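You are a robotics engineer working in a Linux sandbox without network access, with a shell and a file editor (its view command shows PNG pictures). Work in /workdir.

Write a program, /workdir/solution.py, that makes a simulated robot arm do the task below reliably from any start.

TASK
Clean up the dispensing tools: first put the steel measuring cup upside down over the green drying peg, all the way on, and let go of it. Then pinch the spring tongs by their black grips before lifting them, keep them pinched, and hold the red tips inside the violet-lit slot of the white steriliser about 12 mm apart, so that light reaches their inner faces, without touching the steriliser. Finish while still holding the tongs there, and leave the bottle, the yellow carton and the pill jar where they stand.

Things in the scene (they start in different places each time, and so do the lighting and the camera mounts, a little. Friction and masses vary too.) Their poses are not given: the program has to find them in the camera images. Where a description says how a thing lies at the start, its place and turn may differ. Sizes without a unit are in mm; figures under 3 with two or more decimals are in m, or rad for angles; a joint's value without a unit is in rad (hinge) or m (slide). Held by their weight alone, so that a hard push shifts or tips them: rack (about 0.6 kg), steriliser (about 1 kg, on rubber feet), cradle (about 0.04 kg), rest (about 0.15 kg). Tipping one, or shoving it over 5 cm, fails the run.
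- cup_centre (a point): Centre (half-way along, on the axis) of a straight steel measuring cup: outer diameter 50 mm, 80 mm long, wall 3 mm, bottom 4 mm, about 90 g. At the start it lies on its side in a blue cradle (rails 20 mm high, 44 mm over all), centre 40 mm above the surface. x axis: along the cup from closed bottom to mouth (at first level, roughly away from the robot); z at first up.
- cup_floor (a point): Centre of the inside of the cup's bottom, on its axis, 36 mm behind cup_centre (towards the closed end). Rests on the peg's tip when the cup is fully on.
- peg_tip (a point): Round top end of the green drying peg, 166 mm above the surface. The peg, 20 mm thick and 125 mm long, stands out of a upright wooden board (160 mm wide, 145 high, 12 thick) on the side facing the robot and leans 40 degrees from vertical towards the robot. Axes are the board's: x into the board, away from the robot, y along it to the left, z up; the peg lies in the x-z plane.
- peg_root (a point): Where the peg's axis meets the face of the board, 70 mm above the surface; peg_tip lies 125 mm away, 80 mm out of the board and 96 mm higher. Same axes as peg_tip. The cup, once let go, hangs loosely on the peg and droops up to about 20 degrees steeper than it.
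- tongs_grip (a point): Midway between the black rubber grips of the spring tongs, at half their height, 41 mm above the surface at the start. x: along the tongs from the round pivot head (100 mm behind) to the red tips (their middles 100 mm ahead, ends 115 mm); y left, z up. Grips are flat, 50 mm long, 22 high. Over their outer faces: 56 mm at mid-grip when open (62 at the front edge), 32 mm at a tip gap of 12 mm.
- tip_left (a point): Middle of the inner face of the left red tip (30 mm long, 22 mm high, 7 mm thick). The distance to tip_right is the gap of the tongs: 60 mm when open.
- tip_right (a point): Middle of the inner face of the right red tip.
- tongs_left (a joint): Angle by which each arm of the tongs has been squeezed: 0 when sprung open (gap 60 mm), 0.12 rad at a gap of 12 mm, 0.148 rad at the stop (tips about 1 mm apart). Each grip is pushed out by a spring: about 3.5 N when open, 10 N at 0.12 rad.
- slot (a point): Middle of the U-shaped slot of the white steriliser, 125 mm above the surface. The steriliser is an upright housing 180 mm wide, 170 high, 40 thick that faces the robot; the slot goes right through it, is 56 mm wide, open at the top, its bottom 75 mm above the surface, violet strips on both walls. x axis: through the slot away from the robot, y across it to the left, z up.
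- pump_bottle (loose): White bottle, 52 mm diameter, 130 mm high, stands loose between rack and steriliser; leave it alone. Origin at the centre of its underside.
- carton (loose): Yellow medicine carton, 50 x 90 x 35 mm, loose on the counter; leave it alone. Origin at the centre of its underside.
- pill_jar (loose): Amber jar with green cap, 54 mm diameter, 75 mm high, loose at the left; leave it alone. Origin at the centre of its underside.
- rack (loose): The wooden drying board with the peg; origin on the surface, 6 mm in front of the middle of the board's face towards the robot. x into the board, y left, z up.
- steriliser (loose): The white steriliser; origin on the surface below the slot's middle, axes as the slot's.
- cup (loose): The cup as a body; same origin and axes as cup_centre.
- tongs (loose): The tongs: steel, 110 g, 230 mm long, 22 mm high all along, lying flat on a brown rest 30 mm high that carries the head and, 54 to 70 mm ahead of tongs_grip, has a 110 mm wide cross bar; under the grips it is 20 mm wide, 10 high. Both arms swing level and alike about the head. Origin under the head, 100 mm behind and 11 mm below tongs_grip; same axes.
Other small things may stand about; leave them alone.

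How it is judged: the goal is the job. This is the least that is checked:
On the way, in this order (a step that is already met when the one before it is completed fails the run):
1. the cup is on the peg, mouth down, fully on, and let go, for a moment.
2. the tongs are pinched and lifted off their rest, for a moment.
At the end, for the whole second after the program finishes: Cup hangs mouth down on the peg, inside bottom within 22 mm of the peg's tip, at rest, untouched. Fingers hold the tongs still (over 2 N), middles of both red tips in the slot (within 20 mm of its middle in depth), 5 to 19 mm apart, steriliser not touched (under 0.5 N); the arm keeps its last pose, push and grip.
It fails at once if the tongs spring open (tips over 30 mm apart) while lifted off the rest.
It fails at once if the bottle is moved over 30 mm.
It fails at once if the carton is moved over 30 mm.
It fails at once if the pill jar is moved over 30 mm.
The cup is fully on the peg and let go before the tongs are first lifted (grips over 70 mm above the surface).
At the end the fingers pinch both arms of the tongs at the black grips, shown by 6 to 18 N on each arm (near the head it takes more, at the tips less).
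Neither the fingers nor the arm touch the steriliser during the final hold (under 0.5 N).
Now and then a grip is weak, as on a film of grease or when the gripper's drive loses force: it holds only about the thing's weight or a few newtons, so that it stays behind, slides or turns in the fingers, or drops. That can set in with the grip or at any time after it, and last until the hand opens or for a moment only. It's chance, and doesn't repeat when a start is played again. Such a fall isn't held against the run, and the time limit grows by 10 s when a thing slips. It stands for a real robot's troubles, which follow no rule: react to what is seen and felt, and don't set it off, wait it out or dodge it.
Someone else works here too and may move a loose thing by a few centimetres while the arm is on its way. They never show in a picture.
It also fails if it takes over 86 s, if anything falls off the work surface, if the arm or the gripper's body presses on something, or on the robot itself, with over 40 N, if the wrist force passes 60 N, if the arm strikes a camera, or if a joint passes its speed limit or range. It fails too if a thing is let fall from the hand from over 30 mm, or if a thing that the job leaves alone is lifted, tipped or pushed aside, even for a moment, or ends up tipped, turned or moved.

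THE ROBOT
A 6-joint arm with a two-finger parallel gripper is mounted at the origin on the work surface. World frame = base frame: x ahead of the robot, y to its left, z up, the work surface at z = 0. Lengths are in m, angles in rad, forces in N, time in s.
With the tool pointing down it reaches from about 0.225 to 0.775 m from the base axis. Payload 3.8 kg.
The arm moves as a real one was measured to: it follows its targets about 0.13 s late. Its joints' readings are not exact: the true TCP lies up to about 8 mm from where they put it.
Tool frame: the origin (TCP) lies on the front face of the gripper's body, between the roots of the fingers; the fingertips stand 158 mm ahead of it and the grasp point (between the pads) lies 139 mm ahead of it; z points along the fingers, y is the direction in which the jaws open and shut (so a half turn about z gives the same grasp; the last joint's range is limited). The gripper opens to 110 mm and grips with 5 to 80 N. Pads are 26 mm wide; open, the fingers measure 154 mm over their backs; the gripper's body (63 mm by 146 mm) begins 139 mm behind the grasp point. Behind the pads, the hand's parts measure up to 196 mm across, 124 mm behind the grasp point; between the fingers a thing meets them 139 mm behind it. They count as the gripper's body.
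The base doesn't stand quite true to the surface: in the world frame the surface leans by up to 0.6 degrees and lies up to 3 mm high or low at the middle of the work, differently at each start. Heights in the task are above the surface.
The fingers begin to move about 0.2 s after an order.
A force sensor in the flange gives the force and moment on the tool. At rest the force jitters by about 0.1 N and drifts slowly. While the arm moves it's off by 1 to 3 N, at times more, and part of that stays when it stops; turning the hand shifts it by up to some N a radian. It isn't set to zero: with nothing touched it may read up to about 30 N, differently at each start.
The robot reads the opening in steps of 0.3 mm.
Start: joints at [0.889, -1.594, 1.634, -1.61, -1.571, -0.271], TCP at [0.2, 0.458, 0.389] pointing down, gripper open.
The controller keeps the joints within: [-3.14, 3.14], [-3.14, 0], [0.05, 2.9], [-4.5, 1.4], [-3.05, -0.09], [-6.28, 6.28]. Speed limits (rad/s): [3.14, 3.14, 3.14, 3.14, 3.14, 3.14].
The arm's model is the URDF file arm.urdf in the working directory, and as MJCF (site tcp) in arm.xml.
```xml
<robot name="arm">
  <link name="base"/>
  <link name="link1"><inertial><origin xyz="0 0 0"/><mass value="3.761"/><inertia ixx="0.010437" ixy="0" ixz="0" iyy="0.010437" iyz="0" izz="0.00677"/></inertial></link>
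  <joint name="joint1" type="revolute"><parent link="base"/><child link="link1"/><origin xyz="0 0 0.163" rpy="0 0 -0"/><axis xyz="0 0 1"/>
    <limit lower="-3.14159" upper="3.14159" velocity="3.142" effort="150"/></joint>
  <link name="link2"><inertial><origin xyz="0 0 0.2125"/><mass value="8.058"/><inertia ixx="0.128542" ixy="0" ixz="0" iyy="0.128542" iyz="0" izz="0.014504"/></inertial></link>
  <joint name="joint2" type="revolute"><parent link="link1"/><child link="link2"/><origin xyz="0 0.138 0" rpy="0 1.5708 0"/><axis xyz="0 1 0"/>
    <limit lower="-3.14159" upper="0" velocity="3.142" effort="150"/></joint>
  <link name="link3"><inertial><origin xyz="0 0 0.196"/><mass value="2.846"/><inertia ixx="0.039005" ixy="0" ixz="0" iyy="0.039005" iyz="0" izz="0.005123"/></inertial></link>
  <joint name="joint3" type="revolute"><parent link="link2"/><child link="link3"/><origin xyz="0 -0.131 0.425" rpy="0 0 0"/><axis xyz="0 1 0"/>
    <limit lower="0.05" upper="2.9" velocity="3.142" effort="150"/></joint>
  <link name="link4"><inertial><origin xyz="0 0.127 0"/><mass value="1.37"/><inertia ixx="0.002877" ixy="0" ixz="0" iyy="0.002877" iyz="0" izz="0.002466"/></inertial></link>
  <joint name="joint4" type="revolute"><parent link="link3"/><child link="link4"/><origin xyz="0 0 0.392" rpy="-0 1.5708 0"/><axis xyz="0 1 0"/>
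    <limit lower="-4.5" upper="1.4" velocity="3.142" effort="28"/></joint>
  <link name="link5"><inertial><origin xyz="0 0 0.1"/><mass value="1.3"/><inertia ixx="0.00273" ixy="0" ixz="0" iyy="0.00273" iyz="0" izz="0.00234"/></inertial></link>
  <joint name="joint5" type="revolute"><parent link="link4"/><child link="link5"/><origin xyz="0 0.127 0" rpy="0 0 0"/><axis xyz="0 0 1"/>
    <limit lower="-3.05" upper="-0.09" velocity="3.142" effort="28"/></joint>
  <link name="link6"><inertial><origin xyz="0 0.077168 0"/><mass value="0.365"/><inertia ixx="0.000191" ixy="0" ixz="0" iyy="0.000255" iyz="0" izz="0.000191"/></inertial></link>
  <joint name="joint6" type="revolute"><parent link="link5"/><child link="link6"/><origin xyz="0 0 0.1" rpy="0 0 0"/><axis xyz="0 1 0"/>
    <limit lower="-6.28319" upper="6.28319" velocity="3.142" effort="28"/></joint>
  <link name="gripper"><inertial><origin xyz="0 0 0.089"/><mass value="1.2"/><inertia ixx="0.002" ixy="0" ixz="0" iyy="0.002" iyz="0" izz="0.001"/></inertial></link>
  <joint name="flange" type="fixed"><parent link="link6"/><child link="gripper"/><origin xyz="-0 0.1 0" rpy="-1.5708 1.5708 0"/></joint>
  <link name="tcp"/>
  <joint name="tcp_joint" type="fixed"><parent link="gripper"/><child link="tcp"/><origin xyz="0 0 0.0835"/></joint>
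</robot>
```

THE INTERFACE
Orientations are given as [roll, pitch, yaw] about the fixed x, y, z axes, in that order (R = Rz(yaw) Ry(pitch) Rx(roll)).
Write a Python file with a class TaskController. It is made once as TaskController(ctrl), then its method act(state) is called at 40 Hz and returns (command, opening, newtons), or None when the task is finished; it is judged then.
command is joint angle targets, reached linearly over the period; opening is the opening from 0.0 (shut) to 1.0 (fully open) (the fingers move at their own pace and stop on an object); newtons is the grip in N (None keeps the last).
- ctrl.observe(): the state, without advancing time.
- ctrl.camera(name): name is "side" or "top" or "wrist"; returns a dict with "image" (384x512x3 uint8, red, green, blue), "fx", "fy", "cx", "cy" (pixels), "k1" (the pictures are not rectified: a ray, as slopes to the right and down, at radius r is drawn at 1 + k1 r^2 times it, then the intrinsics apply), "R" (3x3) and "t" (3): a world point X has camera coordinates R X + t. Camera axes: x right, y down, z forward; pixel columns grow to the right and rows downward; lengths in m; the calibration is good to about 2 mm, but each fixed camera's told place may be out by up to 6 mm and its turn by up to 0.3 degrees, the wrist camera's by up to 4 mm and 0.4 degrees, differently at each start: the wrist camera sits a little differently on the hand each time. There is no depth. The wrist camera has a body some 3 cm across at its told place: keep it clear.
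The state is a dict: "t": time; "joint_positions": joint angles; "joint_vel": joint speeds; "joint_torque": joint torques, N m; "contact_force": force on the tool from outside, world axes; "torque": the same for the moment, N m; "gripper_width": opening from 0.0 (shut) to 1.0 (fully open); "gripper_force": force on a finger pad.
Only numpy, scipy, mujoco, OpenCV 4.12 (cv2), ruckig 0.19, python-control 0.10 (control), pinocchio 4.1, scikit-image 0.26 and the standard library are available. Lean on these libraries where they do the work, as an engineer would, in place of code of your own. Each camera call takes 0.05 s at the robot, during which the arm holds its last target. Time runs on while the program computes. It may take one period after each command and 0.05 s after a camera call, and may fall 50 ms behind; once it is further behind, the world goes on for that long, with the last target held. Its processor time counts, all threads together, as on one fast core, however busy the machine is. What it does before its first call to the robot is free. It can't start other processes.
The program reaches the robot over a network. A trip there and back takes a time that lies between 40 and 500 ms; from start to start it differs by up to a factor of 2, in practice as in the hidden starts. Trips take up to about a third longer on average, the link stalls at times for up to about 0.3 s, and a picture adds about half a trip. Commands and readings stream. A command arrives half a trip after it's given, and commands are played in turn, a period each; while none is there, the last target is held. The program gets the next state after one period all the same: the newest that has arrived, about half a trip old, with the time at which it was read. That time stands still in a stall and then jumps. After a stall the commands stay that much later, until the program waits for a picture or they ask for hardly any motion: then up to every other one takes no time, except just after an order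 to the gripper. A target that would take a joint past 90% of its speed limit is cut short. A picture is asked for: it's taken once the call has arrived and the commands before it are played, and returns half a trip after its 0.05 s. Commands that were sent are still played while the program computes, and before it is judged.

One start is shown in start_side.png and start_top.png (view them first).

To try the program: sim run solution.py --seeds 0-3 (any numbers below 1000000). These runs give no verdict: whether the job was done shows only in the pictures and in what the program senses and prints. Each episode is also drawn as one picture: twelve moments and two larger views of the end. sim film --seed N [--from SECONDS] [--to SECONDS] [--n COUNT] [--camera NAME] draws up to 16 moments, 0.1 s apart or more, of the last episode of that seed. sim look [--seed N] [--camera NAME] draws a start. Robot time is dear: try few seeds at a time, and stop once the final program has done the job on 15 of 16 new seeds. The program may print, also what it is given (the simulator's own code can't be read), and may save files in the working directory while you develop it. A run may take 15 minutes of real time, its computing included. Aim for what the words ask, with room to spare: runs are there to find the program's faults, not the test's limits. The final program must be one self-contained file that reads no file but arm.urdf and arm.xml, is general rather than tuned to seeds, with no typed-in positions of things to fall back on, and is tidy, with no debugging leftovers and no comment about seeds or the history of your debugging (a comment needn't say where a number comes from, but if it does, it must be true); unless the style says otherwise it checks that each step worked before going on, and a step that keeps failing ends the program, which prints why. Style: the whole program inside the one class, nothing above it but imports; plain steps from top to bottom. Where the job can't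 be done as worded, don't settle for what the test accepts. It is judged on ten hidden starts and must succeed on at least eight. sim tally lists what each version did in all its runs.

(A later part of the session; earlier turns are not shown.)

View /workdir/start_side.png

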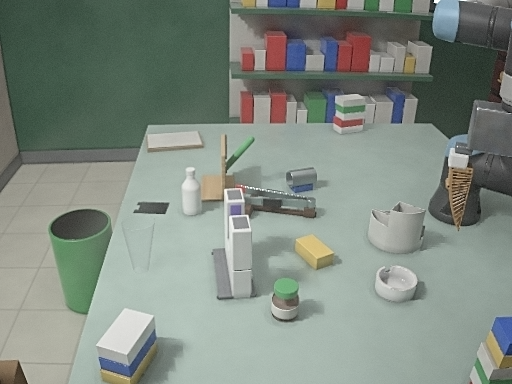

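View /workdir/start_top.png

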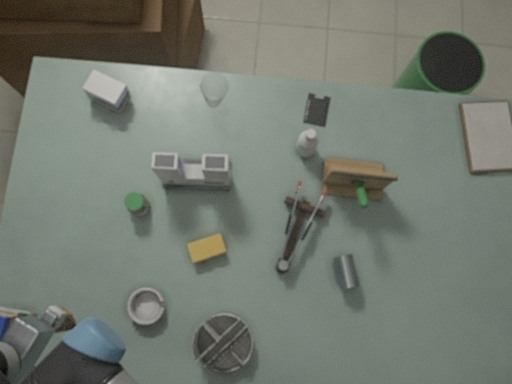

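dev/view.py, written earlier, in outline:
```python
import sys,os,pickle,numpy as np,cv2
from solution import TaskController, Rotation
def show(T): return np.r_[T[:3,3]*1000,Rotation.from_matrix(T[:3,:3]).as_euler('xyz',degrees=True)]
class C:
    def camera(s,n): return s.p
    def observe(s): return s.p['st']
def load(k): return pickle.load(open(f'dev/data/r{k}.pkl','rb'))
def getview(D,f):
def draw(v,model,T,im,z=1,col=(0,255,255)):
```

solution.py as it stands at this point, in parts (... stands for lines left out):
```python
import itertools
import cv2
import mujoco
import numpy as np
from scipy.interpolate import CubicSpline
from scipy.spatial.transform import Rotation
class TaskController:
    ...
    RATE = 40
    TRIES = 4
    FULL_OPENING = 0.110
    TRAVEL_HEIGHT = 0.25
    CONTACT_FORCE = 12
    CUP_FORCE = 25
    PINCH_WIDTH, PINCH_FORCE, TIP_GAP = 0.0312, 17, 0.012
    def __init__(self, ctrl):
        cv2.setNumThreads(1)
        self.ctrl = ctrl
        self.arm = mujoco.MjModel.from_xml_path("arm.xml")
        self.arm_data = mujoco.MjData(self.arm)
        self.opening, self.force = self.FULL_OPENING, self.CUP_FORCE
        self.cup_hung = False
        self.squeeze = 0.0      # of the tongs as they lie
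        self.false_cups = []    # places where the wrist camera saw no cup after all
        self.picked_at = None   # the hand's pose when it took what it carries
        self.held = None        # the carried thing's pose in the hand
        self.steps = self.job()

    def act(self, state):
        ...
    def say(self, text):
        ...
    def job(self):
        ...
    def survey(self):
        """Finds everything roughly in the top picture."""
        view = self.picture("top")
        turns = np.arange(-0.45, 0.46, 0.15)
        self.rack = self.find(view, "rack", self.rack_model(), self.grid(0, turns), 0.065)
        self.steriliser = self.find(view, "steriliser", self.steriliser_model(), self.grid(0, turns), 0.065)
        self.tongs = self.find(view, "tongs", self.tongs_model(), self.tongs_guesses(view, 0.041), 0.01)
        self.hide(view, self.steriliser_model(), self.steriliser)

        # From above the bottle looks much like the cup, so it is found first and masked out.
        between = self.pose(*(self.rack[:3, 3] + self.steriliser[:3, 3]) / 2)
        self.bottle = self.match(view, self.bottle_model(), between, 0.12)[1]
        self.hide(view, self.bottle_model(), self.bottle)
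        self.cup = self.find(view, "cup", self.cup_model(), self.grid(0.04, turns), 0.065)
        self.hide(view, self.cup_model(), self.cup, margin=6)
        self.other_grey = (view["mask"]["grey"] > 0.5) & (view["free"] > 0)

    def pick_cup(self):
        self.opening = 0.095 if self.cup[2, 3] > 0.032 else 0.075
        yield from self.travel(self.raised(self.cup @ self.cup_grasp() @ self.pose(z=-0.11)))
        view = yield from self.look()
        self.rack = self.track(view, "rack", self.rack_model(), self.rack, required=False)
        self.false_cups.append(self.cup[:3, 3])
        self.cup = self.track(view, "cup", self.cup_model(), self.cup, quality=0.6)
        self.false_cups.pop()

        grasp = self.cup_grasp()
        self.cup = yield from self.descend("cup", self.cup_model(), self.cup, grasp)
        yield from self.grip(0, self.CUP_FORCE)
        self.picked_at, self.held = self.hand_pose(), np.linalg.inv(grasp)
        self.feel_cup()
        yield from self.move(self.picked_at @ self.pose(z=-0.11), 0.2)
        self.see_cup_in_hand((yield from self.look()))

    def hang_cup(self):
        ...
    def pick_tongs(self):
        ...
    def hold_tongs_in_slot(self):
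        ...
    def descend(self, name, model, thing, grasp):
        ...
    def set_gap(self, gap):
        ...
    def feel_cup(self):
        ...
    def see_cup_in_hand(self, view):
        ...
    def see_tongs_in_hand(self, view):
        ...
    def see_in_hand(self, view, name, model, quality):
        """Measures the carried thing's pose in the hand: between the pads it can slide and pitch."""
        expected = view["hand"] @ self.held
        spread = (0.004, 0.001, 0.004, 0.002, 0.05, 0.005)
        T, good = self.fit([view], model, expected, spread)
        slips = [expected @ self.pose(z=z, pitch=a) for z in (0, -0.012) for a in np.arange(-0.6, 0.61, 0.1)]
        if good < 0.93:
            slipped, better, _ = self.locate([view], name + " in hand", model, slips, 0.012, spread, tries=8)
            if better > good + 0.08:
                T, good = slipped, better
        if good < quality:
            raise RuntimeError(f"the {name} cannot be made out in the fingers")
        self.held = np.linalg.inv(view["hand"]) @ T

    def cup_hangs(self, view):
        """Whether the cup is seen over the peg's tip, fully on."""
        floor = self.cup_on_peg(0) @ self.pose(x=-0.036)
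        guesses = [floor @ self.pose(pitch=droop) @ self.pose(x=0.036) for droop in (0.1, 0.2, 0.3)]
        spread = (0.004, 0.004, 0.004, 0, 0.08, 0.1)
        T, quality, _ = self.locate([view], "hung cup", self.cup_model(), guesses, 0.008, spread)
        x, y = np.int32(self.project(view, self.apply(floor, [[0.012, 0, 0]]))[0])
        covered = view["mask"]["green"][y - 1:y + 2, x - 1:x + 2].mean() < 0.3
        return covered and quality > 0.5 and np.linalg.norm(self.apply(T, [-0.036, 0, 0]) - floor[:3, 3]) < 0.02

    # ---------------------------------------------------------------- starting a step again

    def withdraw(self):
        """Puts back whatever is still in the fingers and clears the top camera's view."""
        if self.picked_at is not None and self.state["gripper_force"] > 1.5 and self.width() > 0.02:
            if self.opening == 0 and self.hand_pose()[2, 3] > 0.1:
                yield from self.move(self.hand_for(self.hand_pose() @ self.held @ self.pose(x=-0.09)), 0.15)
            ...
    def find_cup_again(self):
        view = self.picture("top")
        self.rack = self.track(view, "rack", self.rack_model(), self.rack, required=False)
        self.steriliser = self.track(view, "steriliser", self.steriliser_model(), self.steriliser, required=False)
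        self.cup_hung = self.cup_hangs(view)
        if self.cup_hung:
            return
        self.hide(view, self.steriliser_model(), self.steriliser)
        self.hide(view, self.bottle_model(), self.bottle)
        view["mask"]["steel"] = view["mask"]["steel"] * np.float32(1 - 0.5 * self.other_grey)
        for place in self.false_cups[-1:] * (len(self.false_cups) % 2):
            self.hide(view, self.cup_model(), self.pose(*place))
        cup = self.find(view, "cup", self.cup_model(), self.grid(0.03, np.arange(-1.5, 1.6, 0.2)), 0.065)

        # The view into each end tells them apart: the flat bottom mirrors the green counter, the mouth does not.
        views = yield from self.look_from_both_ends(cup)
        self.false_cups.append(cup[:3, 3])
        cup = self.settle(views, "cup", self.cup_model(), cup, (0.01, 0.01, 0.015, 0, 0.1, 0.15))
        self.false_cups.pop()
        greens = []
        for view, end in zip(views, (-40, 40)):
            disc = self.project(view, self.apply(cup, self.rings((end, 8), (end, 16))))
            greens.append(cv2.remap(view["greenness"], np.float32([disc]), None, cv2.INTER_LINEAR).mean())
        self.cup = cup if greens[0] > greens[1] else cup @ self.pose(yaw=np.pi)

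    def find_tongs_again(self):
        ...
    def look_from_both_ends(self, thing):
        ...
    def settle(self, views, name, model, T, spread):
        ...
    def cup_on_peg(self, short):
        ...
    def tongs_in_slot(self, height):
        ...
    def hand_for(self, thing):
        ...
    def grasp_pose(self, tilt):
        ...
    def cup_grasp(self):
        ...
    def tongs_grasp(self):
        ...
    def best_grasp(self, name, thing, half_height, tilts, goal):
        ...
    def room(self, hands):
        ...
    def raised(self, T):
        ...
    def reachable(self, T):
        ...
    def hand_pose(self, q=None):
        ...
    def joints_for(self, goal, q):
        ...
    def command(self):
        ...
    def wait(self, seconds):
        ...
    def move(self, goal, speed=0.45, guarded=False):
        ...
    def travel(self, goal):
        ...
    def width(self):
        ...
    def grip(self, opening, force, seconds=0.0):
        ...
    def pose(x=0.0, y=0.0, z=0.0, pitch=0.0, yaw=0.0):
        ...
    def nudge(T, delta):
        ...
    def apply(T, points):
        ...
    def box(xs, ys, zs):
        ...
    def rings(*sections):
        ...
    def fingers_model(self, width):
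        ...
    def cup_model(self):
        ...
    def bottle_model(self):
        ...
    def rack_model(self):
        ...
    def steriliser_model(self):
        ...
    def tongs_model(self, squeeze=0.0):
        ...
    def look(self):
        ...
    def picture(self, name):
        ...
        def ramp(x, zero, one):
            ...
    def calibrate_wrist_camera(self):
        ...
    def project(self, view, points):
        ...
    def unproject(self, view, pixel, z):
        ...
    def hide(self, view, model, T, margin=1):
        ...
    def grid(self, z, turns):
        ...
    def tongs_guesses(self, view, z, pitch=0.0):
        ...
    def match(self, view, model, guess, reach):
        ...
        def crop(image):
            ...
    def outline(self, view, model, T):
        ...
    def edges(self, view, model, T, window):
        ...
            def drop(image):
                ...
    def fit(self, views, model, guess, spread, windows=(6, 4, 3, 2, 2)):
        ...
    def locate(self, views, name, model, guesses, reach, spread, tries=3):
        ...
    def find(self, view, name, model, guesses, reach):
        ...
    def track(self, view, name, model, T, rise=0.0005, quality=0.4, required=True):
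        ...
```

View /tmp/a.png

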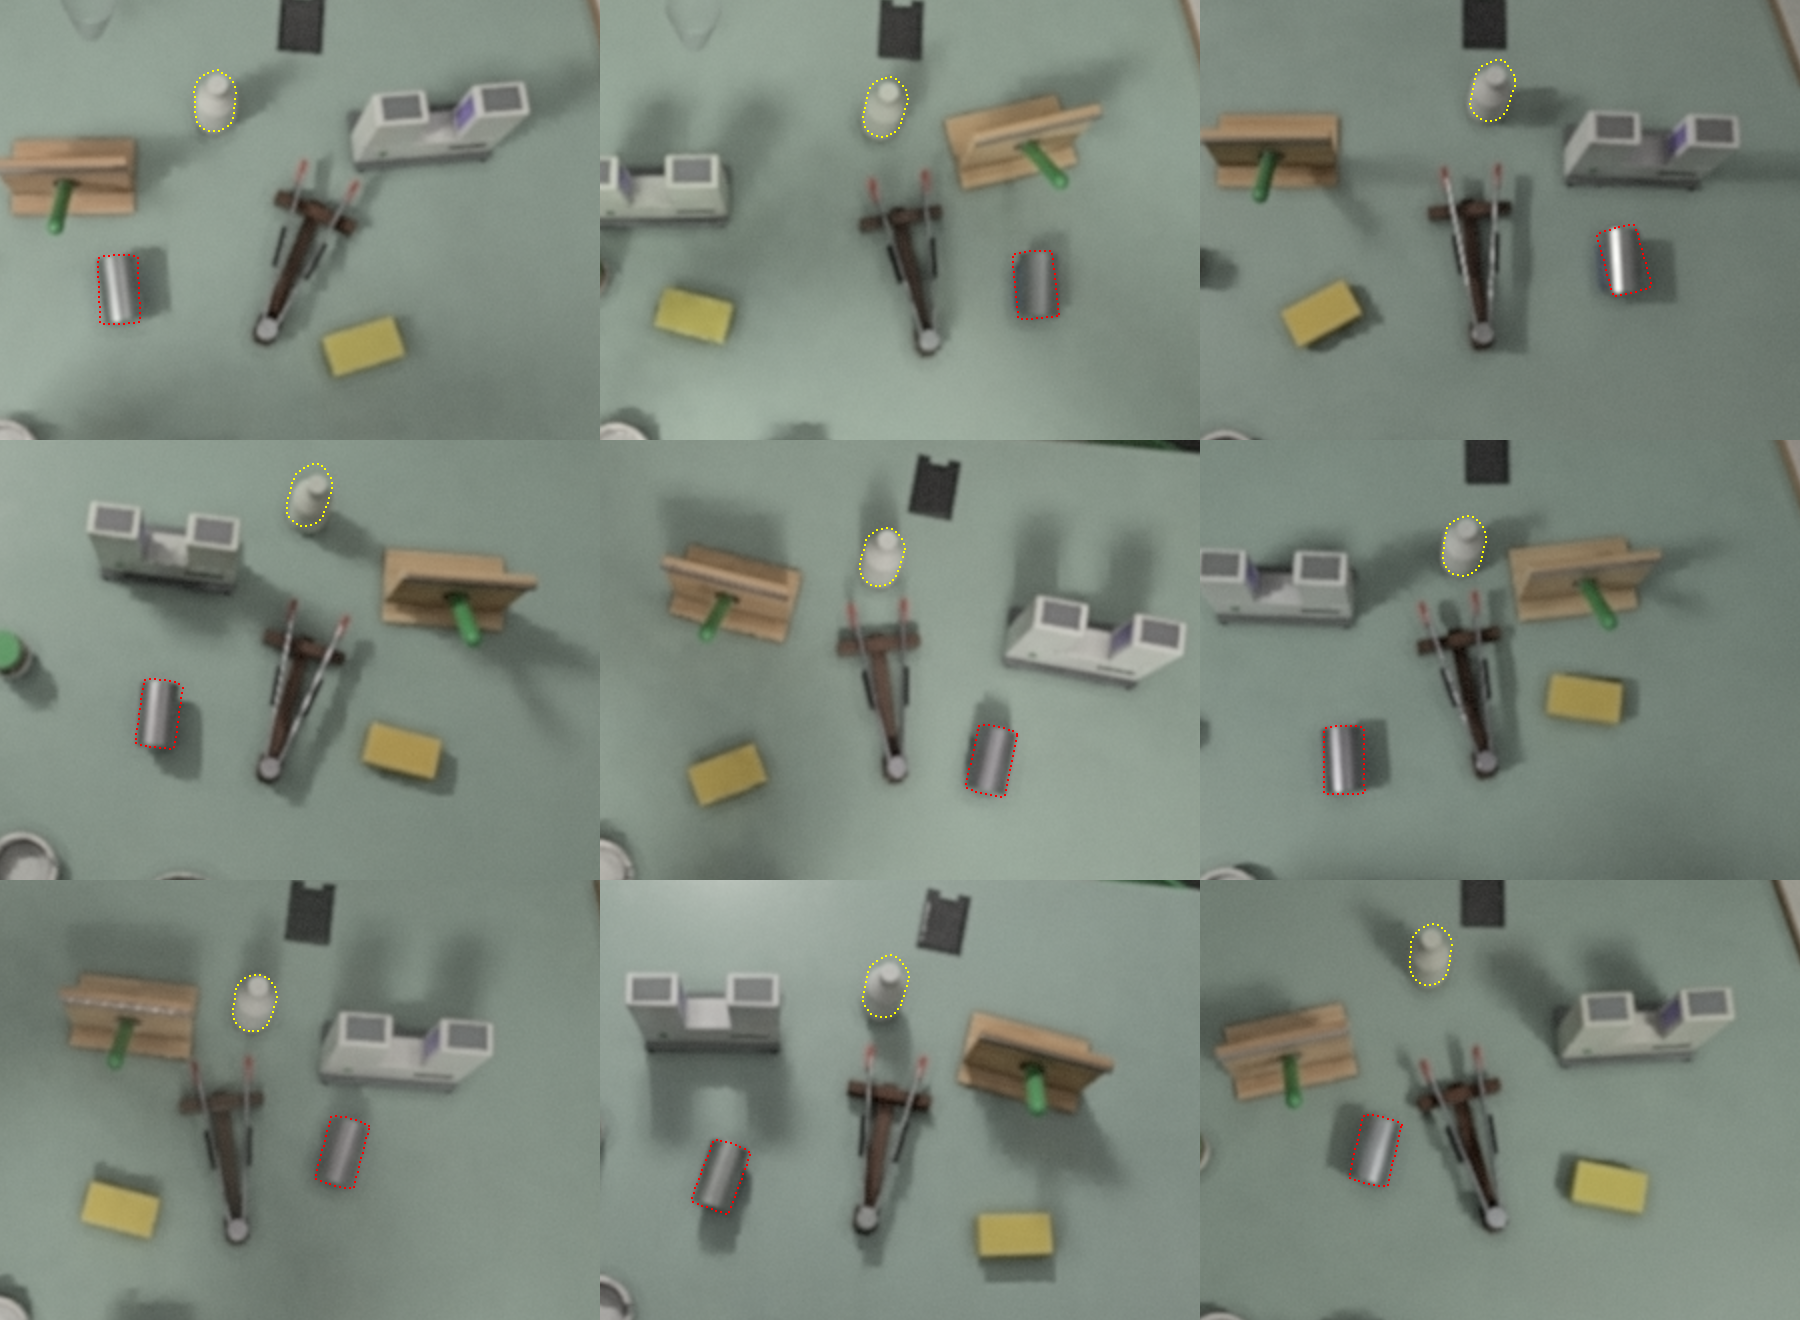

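```bash
cd /workdir; python - <<'E'
s=open('solution.py').read()
def rep(a,b):
    global s
    assert a in s,a
    s=s.replace(a,b)
rep('''        self.false_cups = []    # places where the wrist camera saw no cup after all
''','''        self.doubted_cup = None  # a cup in the top picture that the wrist camera has not confirmed
''')
rep('''        self.squeeze = 0.0      #''','''        self.squeeze = 0.0       #''')
rep('''None   # the hand's pose''','''None    # the hand's pose''')
rep('''None        # the carried''','''None         # the carried''')
rep('''        self.false_cups.append(self.cup[:3, 3])
''','''        self.doubted_cup = self.cup
''')
rep('''        self.false_cups.append(cup[:3, 3])
''','''        self.doubted_cup = cup
''')
rep('self.false_cups.pop()','self.doubted_cup = None')
rep('''        for place in self.false_cups[-1:] * (len(self.false_cups) % 2):
            self.hide(view, self.cup_model(), self.pose(*place))
''','''        if self.doubted_cup is not None:
            self.hide(view, self.cup_model(), self.doubted_cup, margin=6)
            self.doubted_cup = None
''')
rep('''        self.cup_hung = self.cup_hangs(view)
        if self.cup_hung:
            return
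''','''        if self.match(view, self.cup_model(), self.cup_on_peg(0), 0.025)[0] > 0.3:
            yield from self.travel(self.cup_on_peg(0) @ self.grasp_pose(30) @ self.pose(z=-0.11))
            self.cup_hung = self.cup_hangs((yield from self.look()))
            if self.cup_hung:
                return
''')
a=s.index('        floor = self.cup_on_peg(0) @ self.pose(x=-0.036)'); b=s.index('    # ---------------------------------------------------------------- starting')
s=s[:a]+'''        self.rack = self.track(view, "rack", self.rack_model(), self.rack, required=False)
        tip = self.cup_on_peg(0) @ self.pose(x=-0.036)
        guesses = [tip @ self.pose(z=-0.005, pitch=droop) @ self.pose(x=0.036) for droop in (0, 0.15, 0.3)]
        spread = (0.004, 0.004, 0.004, 0, 0.08, 0.1)
        cup, quality, score = self.locate([view], "hung cup", self.cup_model(), guesses, 0.008, spread)
        return quality > 0.6 and score > 0.25 and np.linalg.norm(self.apply(cup, [-0.036, 0, 0]) - tip[:3, 3]) < 0.022

'''+s[b:]
rep('between, 0.12)','self.pose(x=0.05) @ between, 0.12)')
open('solution.py','w').write(s)
E
cat > dev/t7.py <<'E'
from view import *
rng=np.random.default_rng(0)
for name,model,q in (('cup',s.cup_model(),.6),('tongs',s.tongs_model(.12),.5)):
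  E=[];E0=[]
  for k in (1,2,3,4,5,6,8):
    D=load(k)
    for f in D['fits']:
        if f['name']==name+' in hand':
            v=getview(D,f); ref=np.linalg.inv(f['hand'])@f['r'][0]
            s.held=f['held']; s.see_in_hand(v,name,model,q); E0.append(show(np.linalg.inv(ref)@s.held)[[0,2,4]])
            for i in range(3):
                d=[rng.uniform(-.006,.006),rng.uniform(0,.014),rng.uniform(-.45,.45)]
                s.held=ref@s.pose(x=d[0],z=d[1],pitch=d[2])
                try: s.see_in_hand(v,name,model,q); e=show(np.linalg.inv(ref)@s.held)[[0,2,4]]
                except RuntimeError: e=[99,99,99]
                E.append(np.r_[k,f['pic'],d[0]*1000,d[1]*1000,np.degrees(d[2]),e,s.fit([v],model,v['hand']@s.held,(0,)*6,(2,))[1]*100])
  E=np.array(E); print(name,'unperturbed max',abs(np.array(E0)).max(0),'pct50/90',np.percentile(abs(E[:,5:8]),[50,90],axis=0)); print(E[(abs(E[:,5:8])>[6,6,9]).any(1)])
E
OMP_NUM_THREADS=1 python dev/t7.py
```

```text
cup unperturbed max [0.9 1.9 5. ] pct50/90 [[ 1.   2.1  4.2]
 [70.7 73.3 76.4]]
[[  1.    7.    5.8   9.6   7.8   1.3   9.    9.6  75.6]
 [  1.    7.    2.3   5.4 -18.8   3.7   1.6 -16.1  73.7]
 [  1.    7.    2.7   7.4  -9.8   3.3  10.6  -9.3  64.1]
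 [  3.    6.   -4.2  13.6  20.1  -4.8  13.2  20.   81.1]
 [  3.    7.    3.9   6.7 -13.8   0.9   4.5 -11.3  84.3]
 [  4.    4.   -5.5  10.2   5.9  -3.6   7.8   6.   92.9]
 [  4.    5.   -5.2  11.8 -22.3  99.   99.   99.   36.1]
 [  4.    5.    0.7   3.6 -13.3   2.    0.2 -10.5  81.2]
 [  4.    6.    4.7   3.2 -19.4  99.   99.   99.   50.4]
 [  4.    7.   -1.   11.5   6.5   2.3   7.4   6.4  71.8]
 [  4.    7.    5.5   5.2   2.7  99.   99.   99.   44.4]
 [  4.    7.    1.1  11.9 -18.3  99.   99.   99.   30. ]
 [  5.    7.    5.9   4.4 -16.4   3.3   1.2 -14.4  73. ]
 [  6.    5.    0.3   1.2  24.9   0.3   3.6  23.7  65.6]
 [  6.    5.    0.9   0.1  14.1  -0.    0.6  12.   88.1]
 [  6.    6.    5.7   8.3  -9.3  99.   99.   99.   19.8]
 [  6.    6.   -3.7   9.4 -15.7  99.   99.   99.   35.1]
 [  6.    6.    0.9   8.4  23.8  -2.8  10.1  22.7  79.5]
 [  6.    7.   -5.1   7.   12.6  -3.1   6.9  11.   83.9]
 [  6.    7.   -3.9   5.4 -22.5  99.   99.   99.   39.1]
 [  8.    4.    4.5   6.6  21.3  -2.9   7.2   4.5  96.6]
 [  8.    5.    1.6   7.  -17.3  99.   99.   99.   55.6]
 [  8.    6.   -4.9   8.1 -15.6  -1.    8.2 -14.5  66.1]
 [  8.    7.    1.9  12.8 -22.4  99.   99.   99.   44.9]]
tongs unperturbed max [0.2 0.6 0.7] pct50/90 [[0.1 1.4 1.2]
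 [0.6 3.7 3. ]]
[[  5.   12.    2.6  13.7   3.8  -0.5   6.7   3.3  76.2]
 [  6.   12.   -0.3   3.6 -17.7  -1.4  -5.1  -9.3  71.3]
 [  8.   12.   -1.7   8.9   9.1  -0.3   8.5   4.5  71.7]]
```

```bash
cd /workdir; python - <<'E'
s=open('solution.py').read()
def rep(a,b):
    global s
    assert a in s,a
    s=s.replace(a,b)
a=s.index('        slips = [expected'); b=s.index('        if good < quality:\n            raise RuntimeError(f"the {name} cannot be made out in the fingers")')
s=s[:a]+'''        if good < 0.95:
            slips = [expected @ self.pose(z=z, pitch=a) for z in (0, -0.012) for a in np.arange(-0.6, 0.61, 0.15)]
            slips.append(self.locate([view], name + " in hand", model, slips, 0.012, spread)[0])
            loose = (0.008, 0.001, 0.008, 0.002, 0.08, 0.005)
            slipped, better = max((self.fit([view], model, U, loose, (14, 9, 5, 3, 2)) for U in slips),
                                  key=lambda result: result[1])
            if better > good + 0.05:
                T, good = slipped, better
'''+s[b:]
open('solution.py','w').write(s)
E
time OMP_NUM_THREADS=1 python dev/t7.py
```

```text
cup unperturbed max [1.3 1.9 7.2] pct50/90 [[0.6 0.8 2.9]
 [2.3 4.9 8.6]]
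[[  1.    7.    5.8   9.6   7.8   2.3   7.5  14.1  80.9]
 [  1.    7.    2.3   5.4 -18.8   2.4   7.1  14.   79.9]
 [  1.    7.    2.7   7.4  -9.8   2.3   7.4  13.9  81.9]
 [  3.    7.    3.9   6.7 -13.8   0.9   4.5 -11.3  84.3]
 [  4.    4.   -5.5  10.2   5.9  -3.6   7.8   6.   92.9]
 [  4.    7.    5.5   5.2   2.7   4.4  12.8  32.8  75.6]
 [  4.    7.    1.1  11.9 -18.3   2.3   8.3  15.9  72.2]
 [  5.    7.    5.9   4.4 -16.4   3.3   1.2 -14.4  73. ]
 [  8.    7.    1.9  12.8 -22.4   2.1  12.4  14.   68.9]]
tongs unperturbed max [0.2 0.6 0.7] pct50/90 [[0.1 1.3 1.1]
 [0.2 3.1 2.3]]
[]

real	0m55.495s
user	0m55.348s
sys	0m0.108s
```

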